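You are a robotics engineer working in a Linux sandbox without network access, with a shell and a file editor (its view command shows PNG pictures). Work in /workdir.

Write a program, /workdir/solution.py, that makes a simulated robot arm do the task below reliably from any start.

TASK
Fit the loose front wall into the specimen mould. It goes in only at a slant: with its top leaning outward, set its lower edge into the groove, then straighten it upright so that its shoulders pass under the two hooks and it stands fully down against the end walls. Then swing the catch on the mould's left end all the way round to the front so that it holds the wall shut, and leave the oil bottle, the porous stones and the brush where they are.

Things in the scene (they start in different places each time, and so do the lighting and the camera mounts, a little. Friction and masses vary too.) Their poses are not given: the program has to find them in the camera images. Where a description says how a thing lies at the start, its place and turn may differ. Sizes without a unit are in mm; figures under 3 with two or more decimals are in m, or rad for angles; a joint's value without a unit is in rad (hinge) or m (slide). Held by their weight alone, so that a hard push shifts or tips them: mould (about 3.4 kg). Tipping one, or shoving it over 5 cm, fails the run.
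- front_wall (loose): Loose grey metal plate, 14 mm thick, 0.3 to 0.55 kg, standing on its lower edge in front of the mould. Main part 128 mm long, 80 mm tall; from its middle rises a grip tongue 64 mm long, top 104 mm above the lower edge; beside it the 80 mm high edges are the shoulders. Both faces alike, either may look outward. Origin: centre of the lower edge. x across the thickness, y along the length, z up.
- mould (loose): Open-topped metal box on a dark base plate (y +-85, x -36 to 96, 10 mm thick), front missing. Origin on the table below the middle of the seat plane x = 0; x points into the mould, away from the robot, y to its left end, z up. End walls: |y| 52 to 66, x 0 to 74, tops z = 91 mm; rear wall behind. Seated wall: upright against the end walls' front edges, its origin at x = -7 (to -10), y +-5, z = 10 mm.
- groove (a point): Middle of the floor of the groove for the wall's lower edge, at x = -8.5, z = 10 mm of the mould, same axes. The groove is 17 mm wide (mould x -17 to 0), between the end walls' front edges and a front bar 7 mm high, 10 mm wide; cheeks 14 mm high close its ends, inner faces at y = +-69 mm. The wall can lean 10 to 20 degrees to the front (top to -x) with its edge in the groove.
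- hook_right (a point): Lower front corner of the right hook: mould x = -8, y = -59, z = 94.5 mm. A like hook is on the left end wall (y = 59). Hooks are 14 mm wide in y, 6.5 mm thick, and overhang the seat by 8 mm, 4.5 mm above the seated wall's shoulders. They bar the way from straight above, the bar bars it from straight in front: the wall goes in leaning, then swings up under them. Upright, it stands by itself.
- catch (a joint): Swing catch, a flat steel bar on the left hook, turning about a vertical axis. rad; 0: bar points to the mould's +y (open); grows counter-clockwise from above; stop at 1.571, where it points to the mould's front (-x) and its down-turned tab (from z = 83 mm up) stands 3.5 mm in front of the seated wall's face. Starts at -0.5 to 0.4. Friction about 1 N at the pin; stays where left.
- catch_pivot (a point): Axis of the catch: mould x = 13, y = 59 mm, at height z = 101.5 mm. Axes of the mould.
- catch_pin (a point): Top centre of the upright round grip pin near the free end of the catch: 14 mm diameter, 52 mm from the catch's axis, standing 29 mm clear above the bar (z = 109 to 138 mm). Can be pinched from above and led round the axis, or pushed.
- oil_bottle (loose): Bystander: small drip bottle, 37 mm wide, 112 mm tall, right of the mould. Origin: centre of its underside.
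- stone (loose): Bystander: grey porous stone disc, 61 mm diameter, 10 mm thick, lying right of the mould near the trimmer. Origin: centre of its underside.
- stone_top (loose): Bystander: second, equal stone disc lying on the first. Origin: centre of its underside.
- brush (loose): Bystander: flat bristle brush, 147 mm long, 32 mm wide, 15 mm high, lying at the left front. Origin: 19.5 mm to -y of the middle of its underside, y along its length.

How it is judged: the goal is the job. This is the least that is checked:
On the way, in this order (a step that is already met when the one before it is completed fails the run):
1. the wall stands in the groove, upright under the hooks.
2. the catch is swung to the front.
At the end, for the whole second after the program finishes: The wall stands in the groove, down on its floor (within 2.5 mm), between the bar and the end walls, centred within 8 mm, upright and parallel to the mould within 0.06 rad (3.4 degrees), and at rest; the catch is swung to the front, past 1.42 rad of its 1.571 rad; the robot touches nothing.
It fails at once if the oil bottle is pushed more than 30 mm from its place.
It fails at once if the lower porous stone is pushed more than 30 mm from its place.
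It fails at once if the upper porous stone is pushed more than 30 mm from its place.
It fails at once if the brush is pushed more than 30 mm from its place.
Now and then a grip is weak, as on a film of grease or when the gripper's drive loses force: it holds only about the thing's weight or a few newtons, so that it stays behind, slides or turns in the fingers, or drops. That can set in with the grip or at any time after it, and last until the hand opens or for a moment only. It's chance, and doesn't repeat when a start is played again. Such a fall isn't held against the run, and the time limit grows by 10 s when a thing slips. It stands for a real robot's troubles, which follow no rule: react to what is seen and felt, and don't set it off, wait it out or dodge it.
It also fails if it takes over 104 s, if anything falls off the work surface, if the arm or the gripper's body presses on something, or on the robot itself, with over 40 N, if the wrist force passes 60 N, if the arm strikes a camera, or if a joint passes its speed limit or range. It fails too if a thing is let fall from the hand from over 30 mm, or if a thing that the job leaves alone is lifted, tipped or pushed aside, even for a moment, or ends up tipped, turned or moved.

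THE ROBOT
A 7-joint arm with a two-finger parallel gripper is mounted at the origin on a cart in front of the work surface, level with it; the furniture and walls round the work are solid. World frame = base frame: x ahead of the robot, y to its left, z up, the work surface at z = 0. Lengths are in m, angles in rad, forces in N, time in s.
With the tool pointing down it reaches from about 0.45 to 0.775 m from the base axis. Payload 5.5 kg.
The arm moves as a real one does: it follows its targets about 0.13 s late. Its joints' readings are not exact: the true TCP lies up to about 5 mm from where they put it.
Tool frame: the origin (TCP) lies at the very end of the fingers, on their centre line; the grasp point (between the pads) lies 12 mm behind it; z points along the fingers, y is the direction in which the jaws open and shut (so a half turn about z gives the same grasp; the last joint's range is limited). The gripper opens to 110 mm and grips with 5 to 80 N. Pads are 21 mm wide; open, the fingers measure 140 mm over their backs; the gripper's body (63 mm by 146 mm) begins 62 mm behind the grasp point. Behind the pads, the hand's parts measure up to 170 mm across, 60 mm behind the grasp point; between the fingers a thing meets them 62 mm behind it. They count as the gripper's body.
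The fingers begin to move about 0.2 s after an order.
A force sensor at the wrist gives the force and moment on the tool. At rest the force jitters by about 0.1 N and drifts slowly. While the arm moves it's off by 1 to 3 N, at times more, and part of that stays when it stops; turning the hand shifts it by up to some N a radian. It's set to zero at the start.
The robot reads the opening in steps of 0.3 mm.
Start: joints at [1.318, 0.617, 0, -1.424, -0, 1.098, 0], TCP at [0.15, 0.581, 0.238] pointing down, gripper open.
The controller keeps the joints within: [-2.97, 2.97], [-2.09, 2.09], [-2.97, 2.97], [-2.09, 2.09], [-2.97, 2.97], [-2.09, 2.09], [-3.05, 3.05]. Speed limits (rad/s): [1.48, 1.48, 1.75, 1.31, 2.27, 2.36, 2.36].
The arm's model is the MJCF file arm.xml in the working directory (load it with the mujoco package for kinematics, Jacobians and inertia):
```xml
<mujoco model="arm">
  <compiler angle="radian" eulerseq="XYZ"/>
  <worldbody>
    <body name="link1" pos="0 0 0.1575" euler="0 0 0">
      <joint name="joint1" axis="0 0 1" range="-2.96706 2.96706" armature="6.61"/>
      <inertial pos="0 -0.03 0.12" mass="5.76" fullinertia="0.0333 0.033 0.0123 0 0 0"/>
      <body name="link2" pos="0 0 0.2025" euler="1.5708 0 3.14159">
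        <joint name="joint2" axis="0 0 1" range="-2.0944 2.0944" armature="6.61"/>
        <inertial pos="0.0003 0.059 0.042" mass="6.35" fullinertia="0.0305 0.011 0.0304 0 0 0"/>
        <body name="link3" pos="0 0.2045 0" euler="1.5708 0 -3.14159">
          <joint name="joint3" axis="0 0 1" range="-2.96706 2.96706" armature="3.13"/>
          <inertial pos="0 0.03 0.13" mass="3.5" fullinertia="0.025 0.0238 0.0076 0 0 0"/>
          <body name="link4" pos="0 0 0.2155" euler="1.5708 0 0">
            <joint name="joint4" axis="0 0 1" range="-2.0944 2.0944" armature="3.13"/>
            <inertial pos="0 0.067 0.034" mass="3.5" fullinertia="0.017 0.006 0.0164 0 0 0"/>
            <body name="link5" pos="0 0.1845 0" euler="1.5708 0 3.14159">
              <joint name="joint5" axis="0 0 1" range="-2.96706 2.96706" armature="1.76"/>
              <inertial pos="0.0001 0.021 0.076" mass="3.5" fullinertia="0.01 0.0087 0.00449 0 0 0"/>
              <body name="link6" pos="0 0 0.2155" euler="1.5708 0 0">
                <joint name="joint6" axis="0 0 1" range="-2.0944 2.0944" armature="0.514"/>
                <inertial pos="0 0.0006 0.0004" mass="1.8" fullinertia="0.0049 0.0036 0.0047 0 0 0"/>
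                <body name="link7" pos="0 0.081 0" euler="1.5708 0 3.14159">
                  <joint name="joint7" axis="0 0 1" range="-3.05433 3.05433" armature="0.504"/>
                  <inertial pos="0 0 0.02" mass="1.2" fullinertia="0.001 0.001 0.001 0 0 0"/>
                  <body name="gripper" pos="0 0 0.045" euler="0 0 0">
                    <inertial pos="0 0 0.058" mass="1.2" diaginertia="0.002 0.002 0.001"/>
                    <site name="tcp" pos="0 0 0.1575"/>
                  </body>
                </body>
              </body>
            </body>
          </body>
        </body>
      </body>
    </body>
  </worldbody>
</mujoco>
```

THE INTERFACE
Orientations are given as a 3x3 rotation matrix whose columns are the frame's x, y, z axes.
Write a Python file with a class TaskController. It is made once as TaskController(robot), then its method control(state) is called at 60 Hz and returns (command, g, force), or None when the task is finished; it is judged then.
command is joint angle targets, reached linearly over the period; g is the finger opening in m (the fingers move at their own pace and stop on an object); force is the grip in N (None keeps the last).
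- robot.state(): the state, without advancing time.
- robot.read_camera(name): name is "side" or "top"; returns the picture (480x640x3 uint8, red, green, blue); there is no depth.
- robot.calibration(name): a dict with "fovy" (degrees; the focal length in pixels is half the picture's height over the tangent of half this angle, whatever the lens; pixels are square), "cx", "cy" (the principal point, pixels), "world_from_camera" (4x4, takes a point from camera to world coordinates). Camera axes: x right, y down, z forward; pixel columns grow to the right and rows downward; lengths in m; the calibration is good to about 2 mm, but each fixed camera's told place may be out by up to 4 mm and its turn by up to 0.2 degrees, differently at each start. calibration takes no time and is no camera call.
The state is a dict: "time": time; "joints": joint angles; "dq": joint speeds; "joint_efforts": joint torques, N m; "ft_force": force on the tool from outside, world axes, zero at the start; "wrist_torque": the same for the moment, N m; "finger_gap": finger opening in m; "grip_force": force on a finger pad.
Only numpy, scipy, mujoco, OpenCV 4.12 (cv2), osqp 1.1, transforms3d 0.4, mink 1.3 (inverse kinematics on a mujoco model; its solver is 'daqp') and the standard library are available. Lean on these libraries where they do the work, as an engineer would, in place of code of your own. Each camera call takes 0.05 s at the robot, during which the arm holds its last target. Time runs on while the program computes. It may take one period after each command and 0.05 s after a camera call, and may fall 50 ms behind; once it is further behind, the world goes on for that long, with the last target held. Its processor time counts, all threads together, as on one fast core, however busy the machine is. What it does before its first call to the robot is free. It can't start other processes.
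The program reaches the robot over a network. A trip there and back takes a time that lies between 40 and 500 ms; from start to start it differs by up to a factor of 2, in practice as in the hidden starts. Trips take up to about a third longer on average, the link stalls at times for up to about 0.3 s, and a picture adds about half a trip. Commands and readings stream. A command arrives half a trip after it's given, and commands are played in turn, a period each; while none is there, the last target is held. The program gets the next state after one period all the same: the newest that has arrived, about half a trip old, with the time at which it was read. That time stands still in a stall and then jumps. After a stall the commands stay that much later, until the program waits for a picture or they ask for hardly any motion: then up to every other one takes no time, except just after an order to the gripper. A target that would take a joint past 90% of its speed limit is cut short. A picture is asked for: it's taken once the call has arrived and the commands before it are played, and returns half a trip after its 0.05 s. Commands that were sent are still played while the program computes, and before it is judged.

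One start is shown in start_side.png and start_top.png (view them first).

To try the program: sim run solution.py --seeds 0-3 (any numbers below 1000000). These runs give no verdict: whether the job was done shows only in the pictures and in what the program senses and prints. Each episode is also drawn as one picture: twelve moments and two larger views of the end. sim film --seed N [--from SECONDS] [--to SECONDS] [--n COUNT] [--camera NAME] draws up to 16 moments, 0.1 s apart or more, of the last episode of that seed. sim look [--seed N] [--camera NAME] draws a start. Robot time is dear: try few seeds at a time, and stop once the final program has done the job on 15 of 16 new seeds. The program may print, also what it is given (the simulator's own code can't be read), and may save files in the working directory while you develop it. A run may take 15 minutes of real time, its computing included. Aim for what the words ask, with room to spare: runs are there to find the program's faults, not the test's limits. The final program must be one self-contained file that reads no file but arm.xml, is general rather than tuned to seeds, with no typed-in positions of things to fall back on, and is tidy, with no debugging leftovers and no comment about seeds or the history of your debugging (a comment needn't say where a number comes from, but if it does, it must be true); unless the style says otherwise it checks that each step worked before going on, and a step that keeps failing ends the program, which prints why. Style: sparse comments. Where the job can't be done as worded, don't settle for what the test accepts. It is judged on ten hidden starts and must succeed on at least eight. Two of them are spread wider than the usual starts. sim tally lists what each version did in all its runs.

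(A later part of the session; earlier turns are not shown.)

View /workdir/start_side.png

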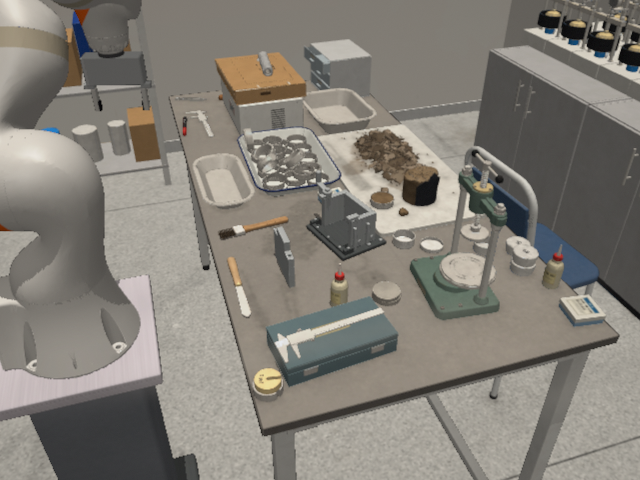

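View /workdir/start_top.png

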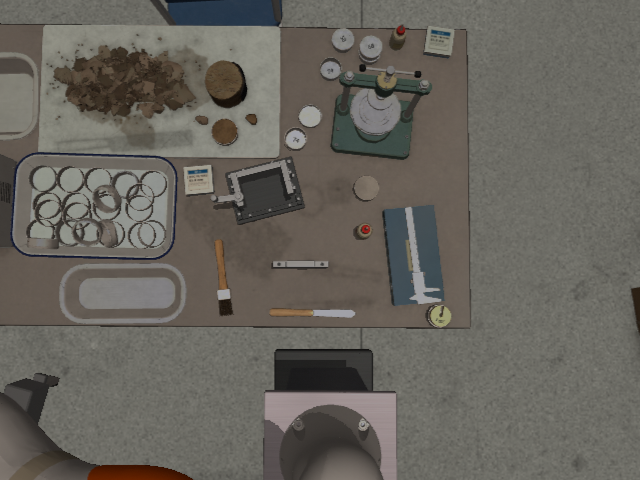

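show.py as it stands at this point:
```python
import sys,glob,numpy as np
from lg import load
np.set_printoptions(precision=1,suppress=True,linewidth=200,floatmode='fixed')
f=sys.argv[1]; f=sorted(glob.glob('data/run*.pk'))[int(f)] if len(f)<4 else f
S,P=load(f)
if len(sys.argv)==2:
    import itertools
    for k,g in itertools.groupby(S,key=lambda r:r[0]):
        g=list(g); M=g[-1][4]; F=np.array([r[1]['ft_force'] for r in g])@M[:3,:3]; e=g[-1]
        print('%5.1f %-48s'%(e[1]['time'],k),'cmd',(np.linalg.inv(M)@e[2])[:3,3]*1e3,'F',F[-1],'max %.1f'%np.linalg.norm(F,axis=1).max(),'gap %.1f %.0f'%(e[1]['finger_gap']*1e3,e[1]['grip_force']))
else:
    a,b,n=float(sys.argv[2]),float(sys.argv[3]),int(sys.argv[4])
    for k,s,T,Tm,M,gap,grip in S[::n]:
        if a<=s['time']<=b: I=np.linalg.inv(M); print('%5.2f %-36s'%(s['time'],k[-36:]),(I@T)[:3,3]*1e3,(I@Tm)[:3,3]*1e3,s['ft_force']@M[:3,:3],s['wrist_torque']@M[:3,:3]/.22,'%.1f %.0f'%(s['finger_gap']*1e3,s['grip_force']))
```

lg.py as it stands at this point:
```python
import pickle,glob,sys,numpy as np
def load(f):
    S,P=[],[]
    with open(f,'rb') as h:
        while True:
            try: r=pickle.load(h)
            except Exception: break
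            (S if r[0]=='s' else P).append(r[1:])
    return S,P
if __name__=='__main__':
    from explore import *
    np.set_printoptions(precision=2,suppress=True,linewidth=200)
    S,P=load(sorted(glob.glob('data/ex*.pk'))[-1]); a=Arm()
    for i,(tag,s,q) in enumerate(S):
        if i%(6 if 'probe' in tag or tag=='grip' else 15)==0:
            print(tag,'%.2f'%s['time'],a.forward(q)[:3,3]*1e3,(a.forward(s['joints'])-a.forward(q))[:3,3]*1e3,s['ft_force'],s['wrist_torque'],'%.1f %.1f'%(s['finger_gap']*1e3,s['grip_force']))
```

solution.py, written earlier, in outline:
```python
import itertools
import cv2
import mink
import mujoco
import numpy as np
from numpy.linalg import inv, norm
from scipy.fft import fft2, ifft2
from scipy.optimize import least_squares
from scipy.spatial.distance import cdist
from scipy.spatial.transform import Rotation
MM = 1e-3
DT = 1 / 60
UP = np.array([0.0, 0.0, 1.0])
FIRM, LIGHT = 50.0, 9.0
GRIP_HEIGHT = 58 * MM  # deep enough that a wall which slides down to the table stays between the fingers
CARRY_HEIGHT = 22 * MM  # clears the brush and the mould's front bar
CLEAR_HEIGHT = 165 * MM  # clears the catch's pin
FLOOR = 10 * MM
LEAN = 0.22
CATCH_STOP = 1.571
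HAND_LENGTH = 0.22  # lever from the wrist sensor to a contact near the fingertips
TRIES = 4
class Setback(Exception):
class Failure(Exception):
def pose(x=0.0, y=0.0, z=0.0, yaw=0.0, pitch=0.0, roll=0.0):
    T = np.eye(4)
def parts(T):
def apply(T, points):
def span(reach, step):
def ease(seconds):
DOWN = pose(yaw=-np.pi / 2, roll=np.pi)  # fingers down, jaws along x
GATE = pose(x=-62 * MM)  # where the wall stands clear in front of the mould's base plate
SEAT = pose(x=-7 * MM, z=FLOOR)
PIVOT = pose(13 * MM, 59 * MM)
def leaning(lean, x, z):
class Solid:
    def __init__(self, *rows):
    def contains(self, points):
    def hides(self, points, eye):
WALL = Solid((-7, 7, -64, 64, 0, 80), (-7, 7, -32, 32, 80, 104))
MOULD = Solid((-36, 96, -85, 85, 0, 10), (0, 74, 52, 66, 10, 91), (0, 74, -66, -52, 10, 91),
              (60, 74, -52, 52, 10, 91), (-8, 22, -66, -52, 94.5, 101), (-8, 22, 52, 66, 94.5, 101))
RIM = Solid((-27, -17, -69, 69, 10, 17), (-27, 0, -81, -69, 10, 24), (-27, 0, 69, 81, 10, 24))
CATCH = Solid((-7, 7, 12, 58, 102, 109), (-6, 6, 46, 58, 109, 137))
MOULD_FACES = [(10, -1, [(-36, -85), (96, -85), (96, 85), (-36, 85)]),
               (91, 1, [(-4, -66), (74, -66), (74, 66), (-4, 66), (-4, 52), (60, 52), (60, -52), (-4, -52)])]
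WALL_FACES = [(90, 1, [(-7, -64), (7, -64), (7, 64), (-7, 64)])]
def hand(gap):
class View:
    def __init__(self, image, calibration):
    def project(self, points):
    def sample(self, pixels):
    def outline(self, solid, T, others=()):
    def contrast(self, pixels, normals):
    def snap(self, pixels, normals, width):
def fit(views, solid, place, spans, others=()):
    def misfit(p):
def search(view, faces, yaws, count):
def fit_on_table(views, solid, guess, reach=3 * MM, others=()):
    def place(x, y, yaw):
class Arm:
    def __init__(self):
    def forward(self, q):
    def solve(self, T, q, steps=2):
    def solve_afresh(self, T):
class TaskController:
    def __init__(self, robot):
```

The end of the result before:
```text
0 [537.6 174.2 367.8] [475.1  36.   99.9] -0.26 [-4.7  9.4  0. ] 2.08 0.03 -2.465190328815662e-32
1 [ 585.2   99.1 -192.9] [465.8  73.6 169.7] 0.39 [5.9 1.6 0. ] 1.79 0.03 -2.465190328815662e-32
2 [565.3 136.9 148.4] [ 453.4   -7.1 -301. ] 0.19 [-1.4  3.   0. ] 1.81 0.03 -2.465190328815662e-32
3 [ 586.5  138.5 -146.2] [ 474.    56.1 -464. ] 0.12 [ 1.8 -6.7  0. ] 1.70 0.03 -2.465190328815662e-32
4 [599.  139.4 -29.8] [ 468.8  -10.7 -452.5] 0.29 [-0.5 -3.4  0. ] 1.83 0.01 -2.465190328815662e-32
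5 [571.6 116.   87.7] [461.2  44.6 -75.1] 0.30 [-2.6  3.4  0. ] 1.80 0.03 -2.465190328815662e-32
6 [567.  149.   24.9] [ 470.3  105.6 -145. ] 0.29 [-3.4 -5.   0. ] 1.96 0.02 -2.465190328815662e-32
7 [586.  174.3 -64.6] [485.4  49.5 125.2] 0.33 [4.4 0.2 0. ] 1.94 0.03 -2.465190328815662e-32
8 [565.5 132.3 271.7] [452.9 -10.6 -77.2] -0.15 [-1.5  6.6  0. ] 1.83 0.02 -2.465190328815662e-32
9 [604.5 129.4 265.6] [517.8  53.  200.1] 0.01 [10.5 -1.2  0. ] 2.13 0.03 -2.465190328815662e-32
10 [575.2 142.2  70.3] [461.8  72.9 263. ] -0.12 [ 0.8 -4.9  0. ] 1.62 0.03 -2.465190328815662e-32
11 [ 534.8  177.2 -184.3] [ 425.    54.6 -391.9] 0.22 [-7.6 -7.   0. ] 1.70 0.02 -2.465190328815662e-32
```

```bash
cd /workdir; cat solution.py devtail.py > dev.py; sim run dev.py --seeds 4; python show.py -1
```

```text
seed 4: ran (46.63 s, 1.25 s of it while the program computed)
  peaks (forces smoothed over 0.04 s; joint_speed as a share of its limit): {'wrist_N': 17.27, 'joint_speed': 0.6}
  printed:
    0.0   fit fit_on_table mould [ -0.8   1.1 -12.3] 0.77
    0.0   fit fit_on_table mould [ 2.2 -3.6  0. ] 0.78
    0.0   fit fit_on_table wall [ -1.3  -0.5 -12.8] 0.77
    0.0   fit survey catch [295.7] 0.84
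    3.6   fit register_hand hand [-1.3 -4.8] 0.75
    3.6   fit register_hand hand [ 3.  -4.4] 0.71
    10.4   fit see_held_wall wall [-0.4 39.2 -0.5] 0.67
    13.2   fit see_held_wall wall [ 0.6  6.5 -0.2] 0.78
    16.1   fit see_held_wall wall [-1.3 37.2 -0.2] 0.86
    23.3   fit see_held_wall wall [ 0. -0. -0.] 0.82
    31.0   fit fit_on_table mould [ -0.8   1.2 -14. ] 0.73
    31.0   fit find_wall wall [-0. -0. -0. -0. -0.] 0.76
    31.0   fit survey catch [300.6] 0.86
    The wall is seated and the catch is shut.
    43.6   fit fit_on_table mould [ 1.7  0.4 -8.2] 0.74
    43.6   fit find_wall wall [-0.  0. -0. -0. -0.] 0.76
    43.6   fit survey catch [1581.6] 0.68
    offset [-5.  -1.2 -1.5] mould [572. 116.   0.  92.] data/run1799218382621318.pk
seed 4 drawn, picture: /workdir/pics/film_16_4.png
1 run
  3.2 register_hand/travel                             cmd [-379.2  500.1  237.5] F [ 3.1 -0.4  1.1] max 4.3 gap 59.8 0
  3.6 register_hand/wait                               cmd [-88.1 -84.0 180.0] F [ 1.2 -1.5  0.9] max 3.4 gap 59.8 0
  6.0 fit_wall/pick:536/travel                         cmd [-93.1 -84.8 178.5] F [ 0.3 -0.2  0.3] max 2.8 gap 39.9 0
  7.5 fit_wall/pick:537/move/follow                    cmd [-116.2  -61.5   58.0] F [ 0.3 -0.2 -0.0] max 1.4 gap 39.9 0
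  8.0 fit_wall/pick:538/settle                         cmd [-116.2  -61.5   58.0] F [ 0.4 -0.0 -0.3] max 1.1 gap 39.9 0
  8.6 fit_wall/pick:540/close/jaws                     cmd [-116.2  -61.5   58.0] F [ 0.4 -0.1  0.0] max 0.6 gap 39.9 0
  9.1 fit_wall/pick:540/close                          cmd [-116.2  -61.5   58.0] F [ 1.1 -0.4  0.0] max 1.1 gap 14.4 1
  9.2 fit_wall/pick:540/close/wait                     cmd [-116.2  -61.5   58.0] F [ 0.5 -0.2  0.3] max 0.7 gap 13.7 50
 10.0 fit_wall/pick:544/rise/move/follow               cmd [-116.2  -61.5   80.0] F [-0.3 -0.2 -4.4] max 4.4 gap 13.7 50
 10.4 fit_wall/pick:545/check_hold/wait                cmd [-116.2  -61.5   80.0] F [ 0.3 -0.2 -3.9] max 4.3 gap 13.7 50
 12.9 fit_wall/carry:568/follow                        cmd [-62.0   0.0  80.0] F [ 0.7 -0.0 -4.0] max 4.3 gap 13.7 50
 13.2 fit_wall/carry:569/check_hold/wait               cmd [-62.0   0.0  80.0] F [ 0.7 -0.2 -3.9] max 4.2 gap 13.7 50
 15.8 fit_wall/carry:570/move/follow                   cmd [-24.5   0.0  80.1] F [-0.1 -0.3 -4.0] max 4.5 gap 13.7 50
 16.1 fit_wall/carry:571/check_hold/wait               cmd [-24.5   0.0  80.1] F [ 0.0 -0.6 -4.2] max 4.5 gap 13.7 50
 17.1 fit_wall/insert:580/probe/settle                 cmd [-24.5   0.0  80.1] F [-0.0 -0.4 -4.3] max 4.4 gap 13.7 50
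 19.3 fit_wall/insert:580/probe                        cmd [-17.8   0.0  80.1] F [-0.3 -0.6 -4.2] max 4.6 gap 14.1 9
 19.6 fit_wall/insert:584/move/follow                  cmd [-19.9   0.0  80.1] F [-2.7 -0.8 -3.6] max 4.6 gap 14.1 9
 20.8 fit_wall/insert:585/move/follow                  cmd [-19.9   0.0  70.1] F [ 0.2 -0.6 -4.1] max 5.0 gap 14.1 9
 21.2 fit_wall/insert:587/probe/settle                 cmd [-19.9   0.0  70.1] F [ 0.2 -0.5 -4.0] max 4.3 gap 14.1 9
 23.0 fit_wall/insert:587/probe                        cmd [-19.9   0.0  67.5] F [-0.3 -0.4 -1.1] max 4.2 gap 14.1 9
 23.3 fit_wall/insert:589/move/follow                  cmd [-19.9   0.0  68.2] F [-2.7 -0.5 10.8] max 11.2 gap 14.1 9
 26.0 fit_wall/insert:593/follow                       cmd [-8.1  0.0 68.1] F [ 2.7 -0.7  5.6] max 12.0 gap 14.1 9
 26.8 fit_wall/insert:594/probe/settle                 cmd [-8.1  0.0 68.1] F [ 2.6 -0.9  7.4] max 8.0 gap 14.1 9
 27.5 fit_wall/insert:594/probe                        cmd [-7.0 -0.0 68.1] F [ 0.2 -0.9  9.6] max 9.6 gap 14.1 9
 27.8 fit_wall/insert:596/move/follow                  cmd [-7.4 -0.0 68.1] F [-4.0 -1.0 13.7] max 14.4 gap 14.1 9
 28.2 fit_wall/release/jaws                            cmd [-7.4 -0.0 68.1] F [-3.4 -1.0 13.0] max 15.8 gap 14.1 9
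 28.7 fit_wall/release                                 cmd [-7.4 -0.0 68.1] F [ 0.2 -0.6  0.1] max 13.1 gap 26.8 0
 29.7 stand_back/rise/move/follow                      cmd [ -7.4  -0.0 165.0] F [ 0.4 -0.6  0.2] max 1.6 gap 30.1 0
 30.8 stand_back/travel                                cmd [ -7.4  -0.0 165.0] F [ 1.6 -1.0  1.0] max 4.4 gap 30.1 0
 31.0 stand_back/wait                                  cmd [-201.2  261.4  230.0] F [ 1.5  1.2 -0.3] max 2.6 gap 30.1 0
 33.5 swing_catch:635/travel                           cmd [-201.6  260.9  230.0] F [ 0.6 -0.2  0.1] max 2.0 gap 30.1 0
 34.7 swing_catch:637/move/follow                      cmd [ -2.4 108.7 119.0] F [ 1.2 -0.7  0.1] max 4.4 gap 30.1 0
 35.2 swing_catch:638/move/follow                      cmd [-10.0 106.3 119.0] F [ 0.9 -0.9 -0.0] max 1.6 gap 30.1 0
 37.9 swing_catch:639/follow                           cmd [-39.5  55.2 119.0] F [ 3.6 -0.2  0.4] max 4.4 gap 30.1 0
 38.3 swing_catch:641/probe/settle                     cmd [-39.5  55.2 119.0] F [ 3.6 -0.0  0.1] max 4.0 gap 30.1 0
 40.9 swing_catch:641/probe                            cmd [-39.5  50.0 119.0] F [ 2.1  3.5 -0.1] max 4.1 gap 30.1 2
 41.4 swing_catch:645/move/follow                      cmd [-39.1  55.0 119.0] F [0.5 5.8 0.5] max 6.5 gap 30.1 3
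 42.4 stand_back/rise/move/follow                      cmd [-39.1  55.0 165.0] F [ 2.8 -0.2 -0.2] max 5.5 gap 30.1 0
 43.4 stand_back/travel                                cmd [-39.1  55.0 165.0] F [3.2 0.3 0.3] max 5.6 gap 30.1 0
 43.6 stand_back/wait                                  cmd [-201.7  261.0  230.0] F [2.3 1.8 0.3] max 4.2 gap 30.1 0
 43.6                                                  cmd [-200.2  262.7  230.0] F [2.3 1.2 0.5] max 2.7 gap 30.1 0
```

View /workdir/pics/film_16_4.png

```bash
cd /workdir; python show.py -1 18.5 29 8; python show.py -1 35 42 12
cat > held.py <<'E'
from solution import *
import sys,glob
from lg import load
np.set_printoptions(precision=1,suppress=True,linewidth=200)
def draw(v,items,c,s=5,w=(48,50),pts=True):
    c=v.project(np.array(c)).astype(int); x0,y0=c[0]-w[0],c[1]-w[1]
    im=cv2.resize((v.rgb[y0:y0+2*w[1],x0:x0+2*w[0],::-1]*1.4).clip(0,255).astype(np.uint8),None,fx=s,fy=s,interpolation=cv2.INTER_CUBIC)
    for S,T,o in items:
        p,n=v.outline(S,T,o)
        for u in (v.project(apply(T,p))-[x0,y0]+.5)*s-.5: cv2.circle(im,tuple(np.rint(u).astype(int)),1,(0,255,0),-1)
    return im
class C(TaskController):
    def __init__(s,v,m): s.v=v; s.tool,s.grasp,s.mould=m['tool'],m['grasp'],m['mould']
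    def look(s,n): return s.v
if __name__=='__main__':
    S,P=load(sorted(glob.glob('data/run*.pk'))[int(sys.argv[1])]); a,b=[],[]
    for tag,n,im,c,m in P:
        if 'fit_wall' in tag:
            v=View(im,c); k=C(v,m); r=k.see_held_wall(); print(tag,m['t'],r[0]*1e3,r[1],r[-1],parts(inv(k.mould)@r[2])*1e3)
            cen=apply(r[2],[0,0,.05]); a.append(draw(v,[(WALL,r[2],[(hand(.014),k.tool)]+k.scenery())],cen)); b.append(draw(v,[],cen))
    cv2.imwrite('pics/z.png',np.vstack([np.hstack(a[:4]),np.hstack(b[:4])]))
E
python held.py -1
```

View /workdir/pics/z.png

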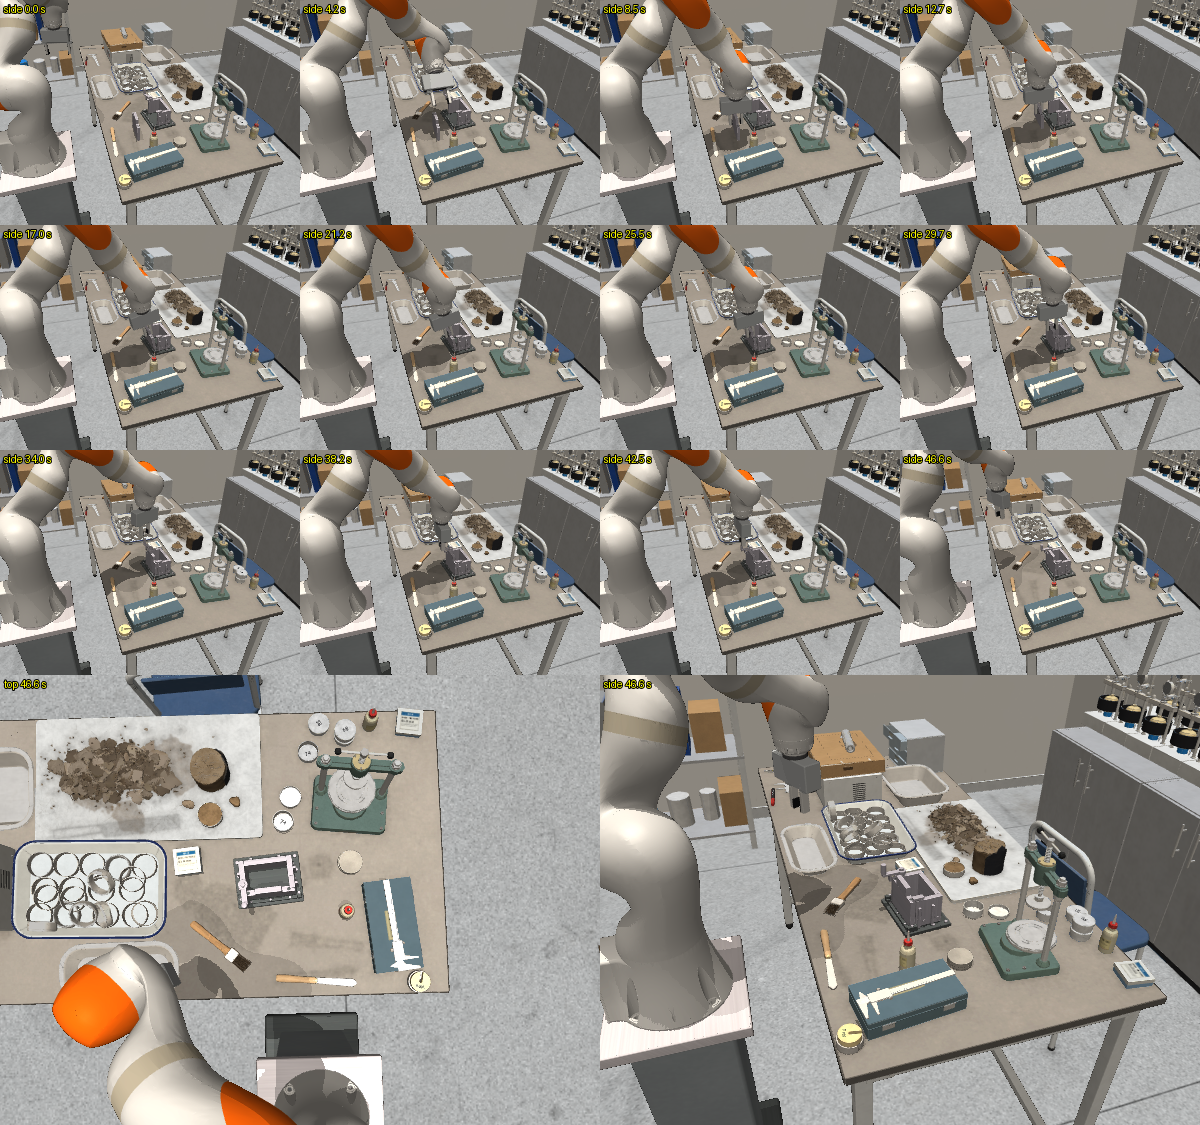

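```text
18.50 fit_wall/insert:580/probe            [-20.2   0.0  80.1] [-21.9  -0.0  80.0] [ 0.1 -0.6 -4.2] [-0.1  2.2  0.0] 14.1 9
18.63 fit_wall/insert:580/probe            [-19.8   0.0  80.1] [-21.6  -0.0  80.0] [ 0.2 -0.5 -4.1] [-0.1  2.3  0.0] 14.1 9
18.77 fit_wall/insert:580/probe            [-19.4   0.0  80.1] [-21.2  -0.0  80.0] [ 0.2 -0.5 -4.1] [-0.1  2.3  0.0] 14.1 9
18.90 fit_wall/insert:580/probe            [-19.0   0.0  80.1] [-20.8  -0.0  80.0] [-0.1 -0.7 -4.1] [-0.1  2.3 -0.0] 14.1 9
19.03 fit_wall/insert:580/probe            [-18.6   0.0  80.1] [-20.4  -0.0  80.0] [ 0.2 -0.6 -3.9] [-0.1  2.3  0.0] 14.1 9
19.17 fit_wall/insert:580/probe            [-18.2   0.0  80.1] [-20.0  -0.0  80.0] [ 0.1 -0.5 -4.2] [-0.1  2.3 -0.0] 14.1 9
19.30 fit_wall/insert:584/move/follow      [-17.9   0.0  80.1] [-19.6  -0.0  80.0] [-0.3 -0.6 -4.1] [-0.0  2.9  0.2] 14.1 9
19.43 fit_wall/insert:584/move/follow      [-18.8   0.0  80.1] [-19.3  -0.0  79.9] [-1.5 -0.6 -3.9] [-0.1  4.3  0.5] 14.1 9
19.57 fit_wall/insert:584/move/follow      [-19.8   0.0  80.1] [-19.0  -0.0  79.9] [-2.5 -0.7 -3.7] [-0.2  5.3  0.6] 14.1 9
19.70 fit_wall/insert:585/move/follow      [-19.9   0.0  79.9] [-18.7  -0.1  79.8] [-2.7 -1.0 -4.0] [-0.3  5.5  0.7] 14.1 9
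19.83 fit_wall/insert:585/move/follow      [-19.9   0.0  79.2] [-18.5  -0.0  79.8] [-2.6 -0.6 -3.8] [-0.2  5.5  0.7] 14.1 9
19.97 fit_wall/insert:585/move/follow      [-19.9   0.0  78.0] [-19.2   0.0  79.9] [-0.9 -0.1 -4.3] [0.1 3.5 0.3] 14.1 9
20.10 fit_wall/insert:585/move/follow      [-19.9   0.0  76.5] [-19.9  -0.0  80.0] [ 0.2 -0.2 -4.3] [-0.0  2.3 -0.0] 14.1 9
20.23 fit_wall/insert:585/move/follow      [-19.9   0.0  74.8] [-20.0  -0.0  79.7] [ 0.4 -0.3 -3.9] [ 0.0  2.3 -0.0] 14.1 9
20.37 fit_wall/insert:585/move/follow      [-19.9   0.0  73.2] [-20.0  -0.0  78.9] [ 0.3 -0.5 -4.1] [-0.0  2.2  0.0] 14.1 9
20.50 fit_wall/insert:585/move/follow      [-19.9   0.0  71.8] [-20.1  -0.0  77.7] [ 0.3 -0.5 -3.8] [-0.0  2.2 -0.1] 14.1 9
20.63 fit_wall/insert:585/move/follow      [-19.9   0.0  70.7] [-20.1  -0.0  76.3] [ 0.1 -0.4 -3.9] [-0.1  2.3 -0.1] 14.1 9
20.77 fit_wall/insert:585/move/follow      [-19.9   0.0  70.2] [-20.1  -0.0  74.7] [ 0.2 -0.5 -4.2] [-0.0  2.3 -0.0] 14.1 9
20.90 fit_wall/insert:587/probe/settle     [-19.9   0.0  70.1] [-20.0  -0.0  73.1] [ 0.2 -0.6 -4.1] [-0.0  2.3 -0.1] 14.1 9
21.03 fit_wall/insert:587/probe/settle     [-19.9   0.0  70.1] [-20.1  -0.0  71.7] [-0.1 -0.3 -3.9] [-0.0  2.3  0.0] 14.1 9
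21.17 fit_wall/insert:587/probe/settle     [-19.9   0.0  70.1] [-20.1  -0.0  70.6] [-0.1 -0.3 -4.0] [-0.1  2.3  0.0] 14.1 9
21.30 fit_wall/insert:587/probe            [-19.9   0.0  70.0] [-20.1  -0.0  70.1] [ 0.0 -0.4 -4.1] [-0.0  2.3 -0.0] 14.1 9
21.43 fit_wall/insert:587/probe            [-19.9   0.0  69.8] [-20.1  -0.0  70.0] [ 0.0 -0.5 -4.0] [-0.1  2.3  0.0] 14.1 9
21.57 fit_wall/insert:587/probe            [-19.9   0.0  69.6] [-20.1  -0.0  70.0] [ 0.1 -0.4 -4.0] [-0.1  2.3 -0.0] 14.1 9
21.70 fit_wall/insert:587/probe            [-19.9   0.0  69.4] [-20.1  -0.0  70.0] [-0.1 -0.4 -3.9] [-0.0  2.3  0.0] 14.1 9
21.83 fit_wall/insert:587/probe            [-19.9   0.0  69.2] [-20.1  -0.0  69.9] [-0.0 -0.4 -4.0] [-0.0  2.3  0.0] 14.1 9
21.97 fit_wall/insert:587/probe            [-19.9   0.0  69.0] [-20.1  -0.0  69.7] [ 0.1 -0.5 -3.8] [-0.0  2.3  0.0] 14.1 9
22.10 fit_wall/insert:587/probe            [-19.9   0.0  68.8] [-20.1  -0.0  69.5] [ 0.2 -0.4 -3.8] [-0.0  2.3  0.0] 14.1 9
22.23 fit_wall/insert:587/probe            [-19.9   0.0  68.6] [-20.1  -0.0  69.3] [ 0.2 -0.4 -4.0] [-0.1  2.3 -0.0] 14.1 9
22.37 fit_wall/insert:587/probe            [-19.9   0.0  68.4] [-20.1  -0.0  69.1] [ 0.7 -0.2 -4.0] [ 0.0  2.3 -0.0] 14.1 9
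22.50 fit_wall/insert:587/probe            [-19.9   0.0  68.2] [-20.1  -0.0  68.8] [ 0.3 -0.2 -4.0] [-0.0  2.3 -0.0] 14.1 9
22.63 fit_wall/insert:587/probe            [-19.9   0.0  68.0] [-20.1  -0.0  68.7] [ 0.1 -0.4 -3.8] [-0.0  2.3 -0.0] 14.1 9
22.77 fit_wall/insert:587/probe            [-19.9   0.0  67.8] [-20.1  -0.0  68.5] [ 0.2 -0.2 -3.9] [-0.0  2.3 -0.0] 14.1 9
22.90 fit_wall/insert:587/probe            [-19.9   0.0  67.6] [-20.1  -0.0  68.3] [ 0.2 -0.2 -3.6] [-0.0  2.2  0.0] 14.1 9
23.03 fit_wall/insert:589/move/follow      [-19.9   0.0  67.5] [-20.0  -0.0  68.1] [-0.6 -0.3  0.8] [-0.2  2.2 -0.0] 14.1 9
23.17 fit_wall/insert:589/move/follow      [-19.9   0.0  67.9] [-19.9   0.0  68.1] [-1.7 -0.4  5.8] [-0.3  2.2 -0.0] 14.1 9
23.30 fit_wall/insert:589/move/follow      [-19.9   0.0  68.2] [-19.7   0.0  68.0] [-2.7 -0.5 10.8] [-0.4  2.2 -0.0] 14.1 9
24.07 fit_wall/insert:593/follow           [-19.7  -0.0  68.2] [-19.9  -0.0  68.2] [ 0.6 -0.5 -1.2] [-0.2  1.1  0.1] 14.1 9
24.21 fit_wall/insert:593/follow           [-19.3   0.0  68.2] [-19.9   0.0  68.2] [ 0.6 -0.5 -1.3] [-0.2  1.0  0.1] 14.1 9
24.34 fit_wall/insert:593/follow           [-18.7   0.0  68.3] [-19.9  -0.0  68.2] [ 0.7 -0.5 -1.2] [-0.2  1.1  0.0] 14.1 9
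24.48 fit_wall/insert:593/follow           [-17.9   0.0  68.4] [-19.9  -0.0  68.2] [ 0.7 -0.4 -1.3] [-0.3  1.2  0.0] 14.1 9
24.61 fit_wall/insert:593/follow           [-16.9   0.0  68.4] [-19.7  -0.0  68.2] [ 0.5 -0.6 -1.1] [-0.5  1.2 -0.1] 14.1 9
24.74 fit_wall/insert:593/follow           [-15.9   0.0  68.5] [-19.3  -0.0  68.2] [ 0.7 -0.6 -1.2] [-0.5  0.8 -0.1] 14.1 9
24.88 fit_wall/insert:593/follow           [-14.7   0.0  68.5] [-18.6  -0.0  68.3] [ 0.7 -0.7 -0.7] [-0.4  0.6 -0.0] 14.1 9
25.01 fit_wall/insert:593/follow           [-13.6   0.0  68.5] [-17.8  -0.0  68.4] [ 0.7 -0.7 -0.1] [-0.3  0.4  0.0] 14.1 9
25.14 fit_wall/insert:593/follow           [-12.4   0.0  68.4] [-16.8  -0.0  68.5] [ 1.1 -0.2  0.5] [-0.2 -0.2  0.0] 14.1 9
25.27 fit_wall/insert:593/follow           [-11.3   0.0  68.4] [-15.7   0.0  68.5] [ 1.1 -0.2  1.1] [-0.2 -0.5  0.0] 14.1 9
25.41 fit_wall/insert:593/follow           [-10.3   0.0  68.3] [-14.5  -0.0  68.6] [ 1.4 -0.2  2.1] [-0.2 -0.7  0.0] 14.1 9
25.54 fit_wall/insert:593/follow           [-9.4  0.0 68.2] [-13.3   0.0  68.6] [ 1.8 -0.7  2.8] [-0.3 -1.3  0.1] 14.1 9
25.68 fit_wall/insert:593/follow           [-8.7  0.0 68.1] [-12.1   0.0  68.6] [ 2.1 -0.5  3.5] [-0.3 -1.7  0.0] 14.1 9
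25.81 fit_wall/insert:593/follow           [-8.3  0.0 68.1] [-10.9   0.0  68.6] [ 1.8 -0.5  4.8] [-0.3 -1.7  0.0] 14.1 9
25.94 fit_wall/insert:593/follow           [-8.1  0.0 68.1] [-9.9  0.0 68.5] [ 2.7 -0.6  5.6] [-0.4 -2.2  0.0] 14.1 9
26.07 fit_wall/insert:594/probe/settle     [-8.1  0.0 68.1] [-9.0  0.0 68.5] [ 2.5 -0.4  6.0] [-0.4 -2.4  0.1] 14.1 9
26.21 fit_wall/insert:594/probe/settle     [-8.1  0.0 68.1] [-8.3  0.0 68.4] [ 2.6 -0.6  6.6] [-0.4 -2.6  0.1] 14.1 9
26.34 fit_wall/insert:594/probe/settle     [-8.1  0.0 68.1] [-7.8  0.0 68.4] [ 2.8 -0.5  7.1] [-0.5 -2.6  0.1] 14.1 9
26.48 fit_wall/insert:594/probe/settle     [-8.1  0.0 68.1] [-7.6  0.0 68.4] [ 2.6 -0.5  7.4] [-0.4 -2.6  0.1] 14.1 9
26.61 fit_wall/insert:594/probe/settle     [-8.1  0.0 68.1] [-7.6  0.0 68.4] [ 2.7 -0.8  7.4] [-0.6 -2.5  0.0] 14.1 9
26.74 fit_wall/insert:594/probe/settle     [-8.1  0.0 68.1] [-7.6 -0.0 68.4] [ 2.7 -0.9  7.1] [-0.7 -2.5  0.1] 14.1 9
26.88 fit_wall/insert:594/probe            [-7.9 -0.0 68.1] [-7.6 -0.0 68.4] [ 2.6 -0.8  7.3] [-0.7 -2.5  0.1] 14.1 9
27.01 fit_wall/insert:594/probe            [-7.7 -0.0 68.1] [-7.6 -0.0 68.4] [ 2.6 -0.8  7.1] [-0.7 -2.5  0.1] 14.1 9
27.14 fit_wall/insert:594/probe            [-7.5 -0.0 68.1] [-7.6 -0.0 68.4] [ 2.5 -0.7  7.4] [-0.7 -2.6  0.1] 14.1 9
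27.27 fit_wall/insert:594/probe            [-7.3 -0.0 68.1] [-7.6 -0.0 68.4] [ 2.6 -0.9  7.4] [-0.7 -2.4  0.1] 14.1 9
27.41 fit_wall/insert:594/probe            [-7.1 -0.0 68.1] [-7.5 -0.0 68.4] [ 1.5 -0.8  8.5] [-0.6 -1.1  0.1] 14.1 9
27.54 fit_wall/insert:596/move/follow      [-7.0 -0.0 68.1] [-7.4 -0.0 68.4] [ 0.0 -0.9  9.9] [-0.6  0.4  0.1] 14.1 9
27.68 fit_wall/insert:596/move/follow      [-7.2 -0.0 68.1] [-7.3  0.0 68.4] [-1.5 -0.8 11.2] [-0.6  1.9  0.1] 14.1 9
27.81 fit_wall/insert:596/move/follow      [-7.4 -0.0 68.1] [-7.3  0.0 68.4] [-3.4 -1.0 12.9] [-0.5  3.7  0.1] 14.1 9
27.94 fit_wall/release/jaws                [-7.4 -0.0 68.1] [-7.2 -0.0 68.4] [-4.8 -1.1 14.2] [-0.6  4.8  0.4] 14.1 9
28.07 fit_wall/release/jaws                [-7.4 -0.0 68.1] [-7.1 -0.0 68.4] [-5.2 -1.2 14.7] [-0.7  5.1  0.5] 14.1 9
28.21 fit_wall/release                     [-7.4 -0.0 68.1] [-7.1 -0.0 68.4] [-2.4 -0.9 12.0] [-0.5  2.7  0.5] 14.1 9
28.34 fit_wall/release                     [-7.4 -0.0 68.1] [-7.2  0.0 68.4] [-0.9 -0.6 10.7] [-0.3  1.3  0.4] 14.1 9
28.48 fit_wall/release                     [-7.4 -0.0 68.1] [-7.2  0.0 68.4] [-0.7 -0.4 10.6] [-0.2  1.1  0.4] 14.1 9
28.61 fit_wall/release                     [-7.4 -0.0 68.1] [-7.4  0.0 68.1] [ 0.1 -0.5  0.0] [-0.1 -0.0  0.0] 18.3 0
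28.74 stand_back/rise/move/follow          [-7.4 -0.0 68.1] [-7.4 -0.0 68.1] [ 0.3 -0.7 -0.0] [-0.0 -0.1  0.0] 27.5 0
28.88 stand_back/rise/move/follow          [-7.4 -0.0 73.8] [-7.4 -0.0 68.1] [ 0.3 -0.6  0.1] [-0.0 -0.0 -0.0] 29.8 0
35.10 swing_catch:638/move/follow          [ -9.3 106.5 119.0] [ -2.4 108.7 120.5] [ 1.1 -0.7 -0.2] [-0.1 -0.1  0.0] 30.1 0
35.30 swing_catch:639/follow               [-10.3 106.2 119.0] [ -3.2 108.4 119.1] [ 1.2 -0.8 -0.0] [-0.1 -0.2 -0.0] 30.1 0
35.50 swing_catch:639/follow               [-12.0 105.3 119.0] [ -6.8 107.3 119.0] [ 1.0 -0.5  0.2] [-0.1 -0.1 -0.0] 30.1 0
35.70 swing_catch:639/follow               [-15.1 103.5 119.0] [ -9.7 106.4 119.0] [ 0.8 -0.8 -0.1] [-0.1 -0.1 -0.0] 30.1 0
35.90 swing_catch:639/follow               [-19.2 100.6 119.0] [-10.8 105.9 119.0] [ 1.2 -0.7  0.3] [-0.1 -0.2 -0.0] 30.1 0
36.10 swing_catch:639/follow               [-23.7  96.7 119.0] [-13.0 104.7 119.0] [ 1.8  0.2 -0.5] [ 0.2 -0.9 -0.0] 30.1 0
36.30 swing_catch:639/follow               [-28.2  91.8 119.0] [-16.5 102.6 119.0] [ 2.4 -0.1 -0.5] [ 0.5 -0.7  0.0] 30.1 0
36.50 swing_catch:639/follow               [-32.1  86.0 119.0] [-20.7  99.4 119.0] [ 2.1 -0.0 -1.0] [ 0.6 -0.7  0.0] 30.1 0
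36.70 swing_catch:639/follow               [-35.4  79.7 119.0] [-25.2  95.1 119.0] [ 1.8  0.4 -1.5] [ 0.7 -0.6  0.0] 30.1 0
36.90 swing_catch:639/follow               [-37.6  73.4 119.0] [-29.6  89.9 119.0] [ 2.5  0.1 -1.3] [ 0.7 -0.6  0.1] 30.1 0
37.10 swing_catch:639/follow               [-38.9  67.3 119.0] [-33.3  83.9 119.0] [ 3.0 -0.4 -1.6] [ 0.5 -0.8  0.0] 30.1 0
37.30 swing_catch:639/follow               [-39.5  62.1 119.0] [-36.1  77.6 119.0] [ 2.4 -0.4 -1.1] [ 0.3 -1.0  0.0] 30.1 0
37.50 swing_catch:639/follow               [-39.6  58.2 119.0] [-38.0  71.3 119.0] [ 3.6 -0.6  0.3] [ 0.3 -1.2 -0.0] 30.1 0
37.70 swing_catch:639/follow               [-39.5  55.7 119.0] [-39.1  65.5 119.0] [ 3.9  0.2 -0.3] [ 0.4 -1.2  0.0] 30.1 0
37.90 swing_catch:641/probe/settle         [-39.5  55.2 119.0] [-39.5  60.7 119.0] [ 3.3 -0.2 -0.4] [ 0.4 -1.2  0.0] 30.1 0
38.10 swing_catch:641/probe/settle         [-39.5  55.2 119.0] [-39.5  57.3 119.0] [3.7 0.0 0.4] [ 0.5 -1.1  0.1] 30.1 0
38.30 swing_catch:641/probe/settle         [-39.5  55.2 119.0] [-39.4  55.5 119.0] [ 3.6 -0.0  0.1] [ 0.5 -1.1  0.0] 30.1 0
38.50 swing_catch:641/probe                [-39.5  54.8 119.0] [-39.4  55.2 119.0] [3.8 0.2 0.3] [ 0.5 -1.1  0.0] 30.1 0
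38.70 swing_catch:641/probe                [-39.5  54.4 119.0] [-39.4  55.2 119.0] [ 3.8  0.1 -0.0] [ 0.5 -1.1  0.0] 30.1 0
38.90 swing_catch:641/probe                [-39.5  54.0 119.0] [-39.4  55.1 119.0] [3.5 0.4 0.1] [ 0.6 -0.9  0.1] 30.1 0
39.10 swing_catch:641/probe                [-39.5  53.6 119.0] [-39.5  54.7 119.0] [3.2 0.3 0.3] [ 0.7 -0.4  0.1] 30.1 0
39.30 swing_catch:641/probe                [-39.5  53.2 119.0] [-39.5  54.3 119.0] [2.4 0.5 0.7] [0.8 0.1 0.1] 30.1 0
39.50 swing_catch:641/probe                [-39.5  52.8 119.0] [-39.5  53.9 119.0] [2.3 0.4 0.4] [0.9 0.2 0.1] 30.1 0
39.70 swing_catch:641/probe                [-39.5  52.4 119.0] [-39.5  53.5 119.0] [2.3 0.6 0.4] [0.8 0.3 0.1] 30.1 0
39.90 swing_catch:641/probe                [-39.5  52.0 119.0] [-39.5  53.1 119.0] [ 2.3  0.7 -0.0] [0.8 0.3 0.2] 30.1 0
40.10 swing_catch:641/probe                [-39.5  51.6 119.0] [-39.5  52.7 119.0] [2.1 0.6 0.1] [0.8 0.3 0.2] 30.1 0
40.30 swing_catch:641/probe                [-39.5  51.2 119.0] [-39.5  52.3 119.0] [ 2.0  0.6 -0.1] [0.8 0.2 0.2] 30.1 0
40.50 swing_catch:641/probe                [-39.5  50.8 119.0] [-39.5  51.9 119.0] [ 2.2  0.4 -0.0] [0.7 0.3 0.1] 30.1 0
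40.70 swing_catch:641/probe                [-39.5  50.4 119.0] [-39.5  51.5 119.0] [2.3 0.6 0.1] [0.8 0.2 0.1] 30.1 0
40.90 swing_catch:645/move/follow          [-39.5  50.0 119.0] [-39.5  51.3 119.0] [ 2.3  3.7 -0.2] [3.5 0.4 0.2] 30.1 2
41.10 swing_catch:645/move/follow          [-39.3  51.9 119.0] [-39.6  51.1 119.0] [ 1.7  5.5 -0.3] [5.3 0.7 0.2] 30.1 3
41.30 swing_catch:645/move/follow          [-39.1  54.5 119.0] [-39.6  50.7 119.0] [0.7 6.2 0.2] [5.6 1.5 0.3] 30.1 3
41.50 stand_back/rise/move/follow          [-39.1  55.0 120.2] [-39.7  50.9 119.0] [1.2 1.7 0.1] [1.8 1.1 0.2] 30.1 1
41.70 stand_back/rise/move/follow          [-39.1  55.0 128.7] [-39.2  52.9 119.0] [ 3.0 -0.3 -0.1] [-0.0 -0.4  0.1] 30.1 0
41.90 stand_back/rise/move/follow          [-39.1  55.0 141.4] [-39.1  54.8 119.1] [ 3.1 -0.5 -0.3] [-0.0 -0.4  0.1] 30.1 0
fit_wall/pick:545/check_hold/wait 10.4083 -0.43015657023941056 0.039223593801005326 0.6744186046511628 [-116.2  -58.7   22.5 -162.8    0.    39.2]
fit_wall/carry:569/check_hold/wait 13.25 0.5579756560742171 0.006496855907814333 0.7817258883248731 [-62.2   0.5  21.4  -0.    0.    6.5]
fit_wall/carry:571/check_hold/wait 16.1167 -1.3073393285956698 0.03715319269870815 0.8588957055214724 [ -12.4    2.6   24.8    0.  -220.    37.2]
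fit_wall/insert:589/move/follow 23.3167 1.6019633364081298e-15 -1.695405869911759e-17 0.8166666666666667 [  -7.2    0.    11.6    0.  -220.    -0. ]
```

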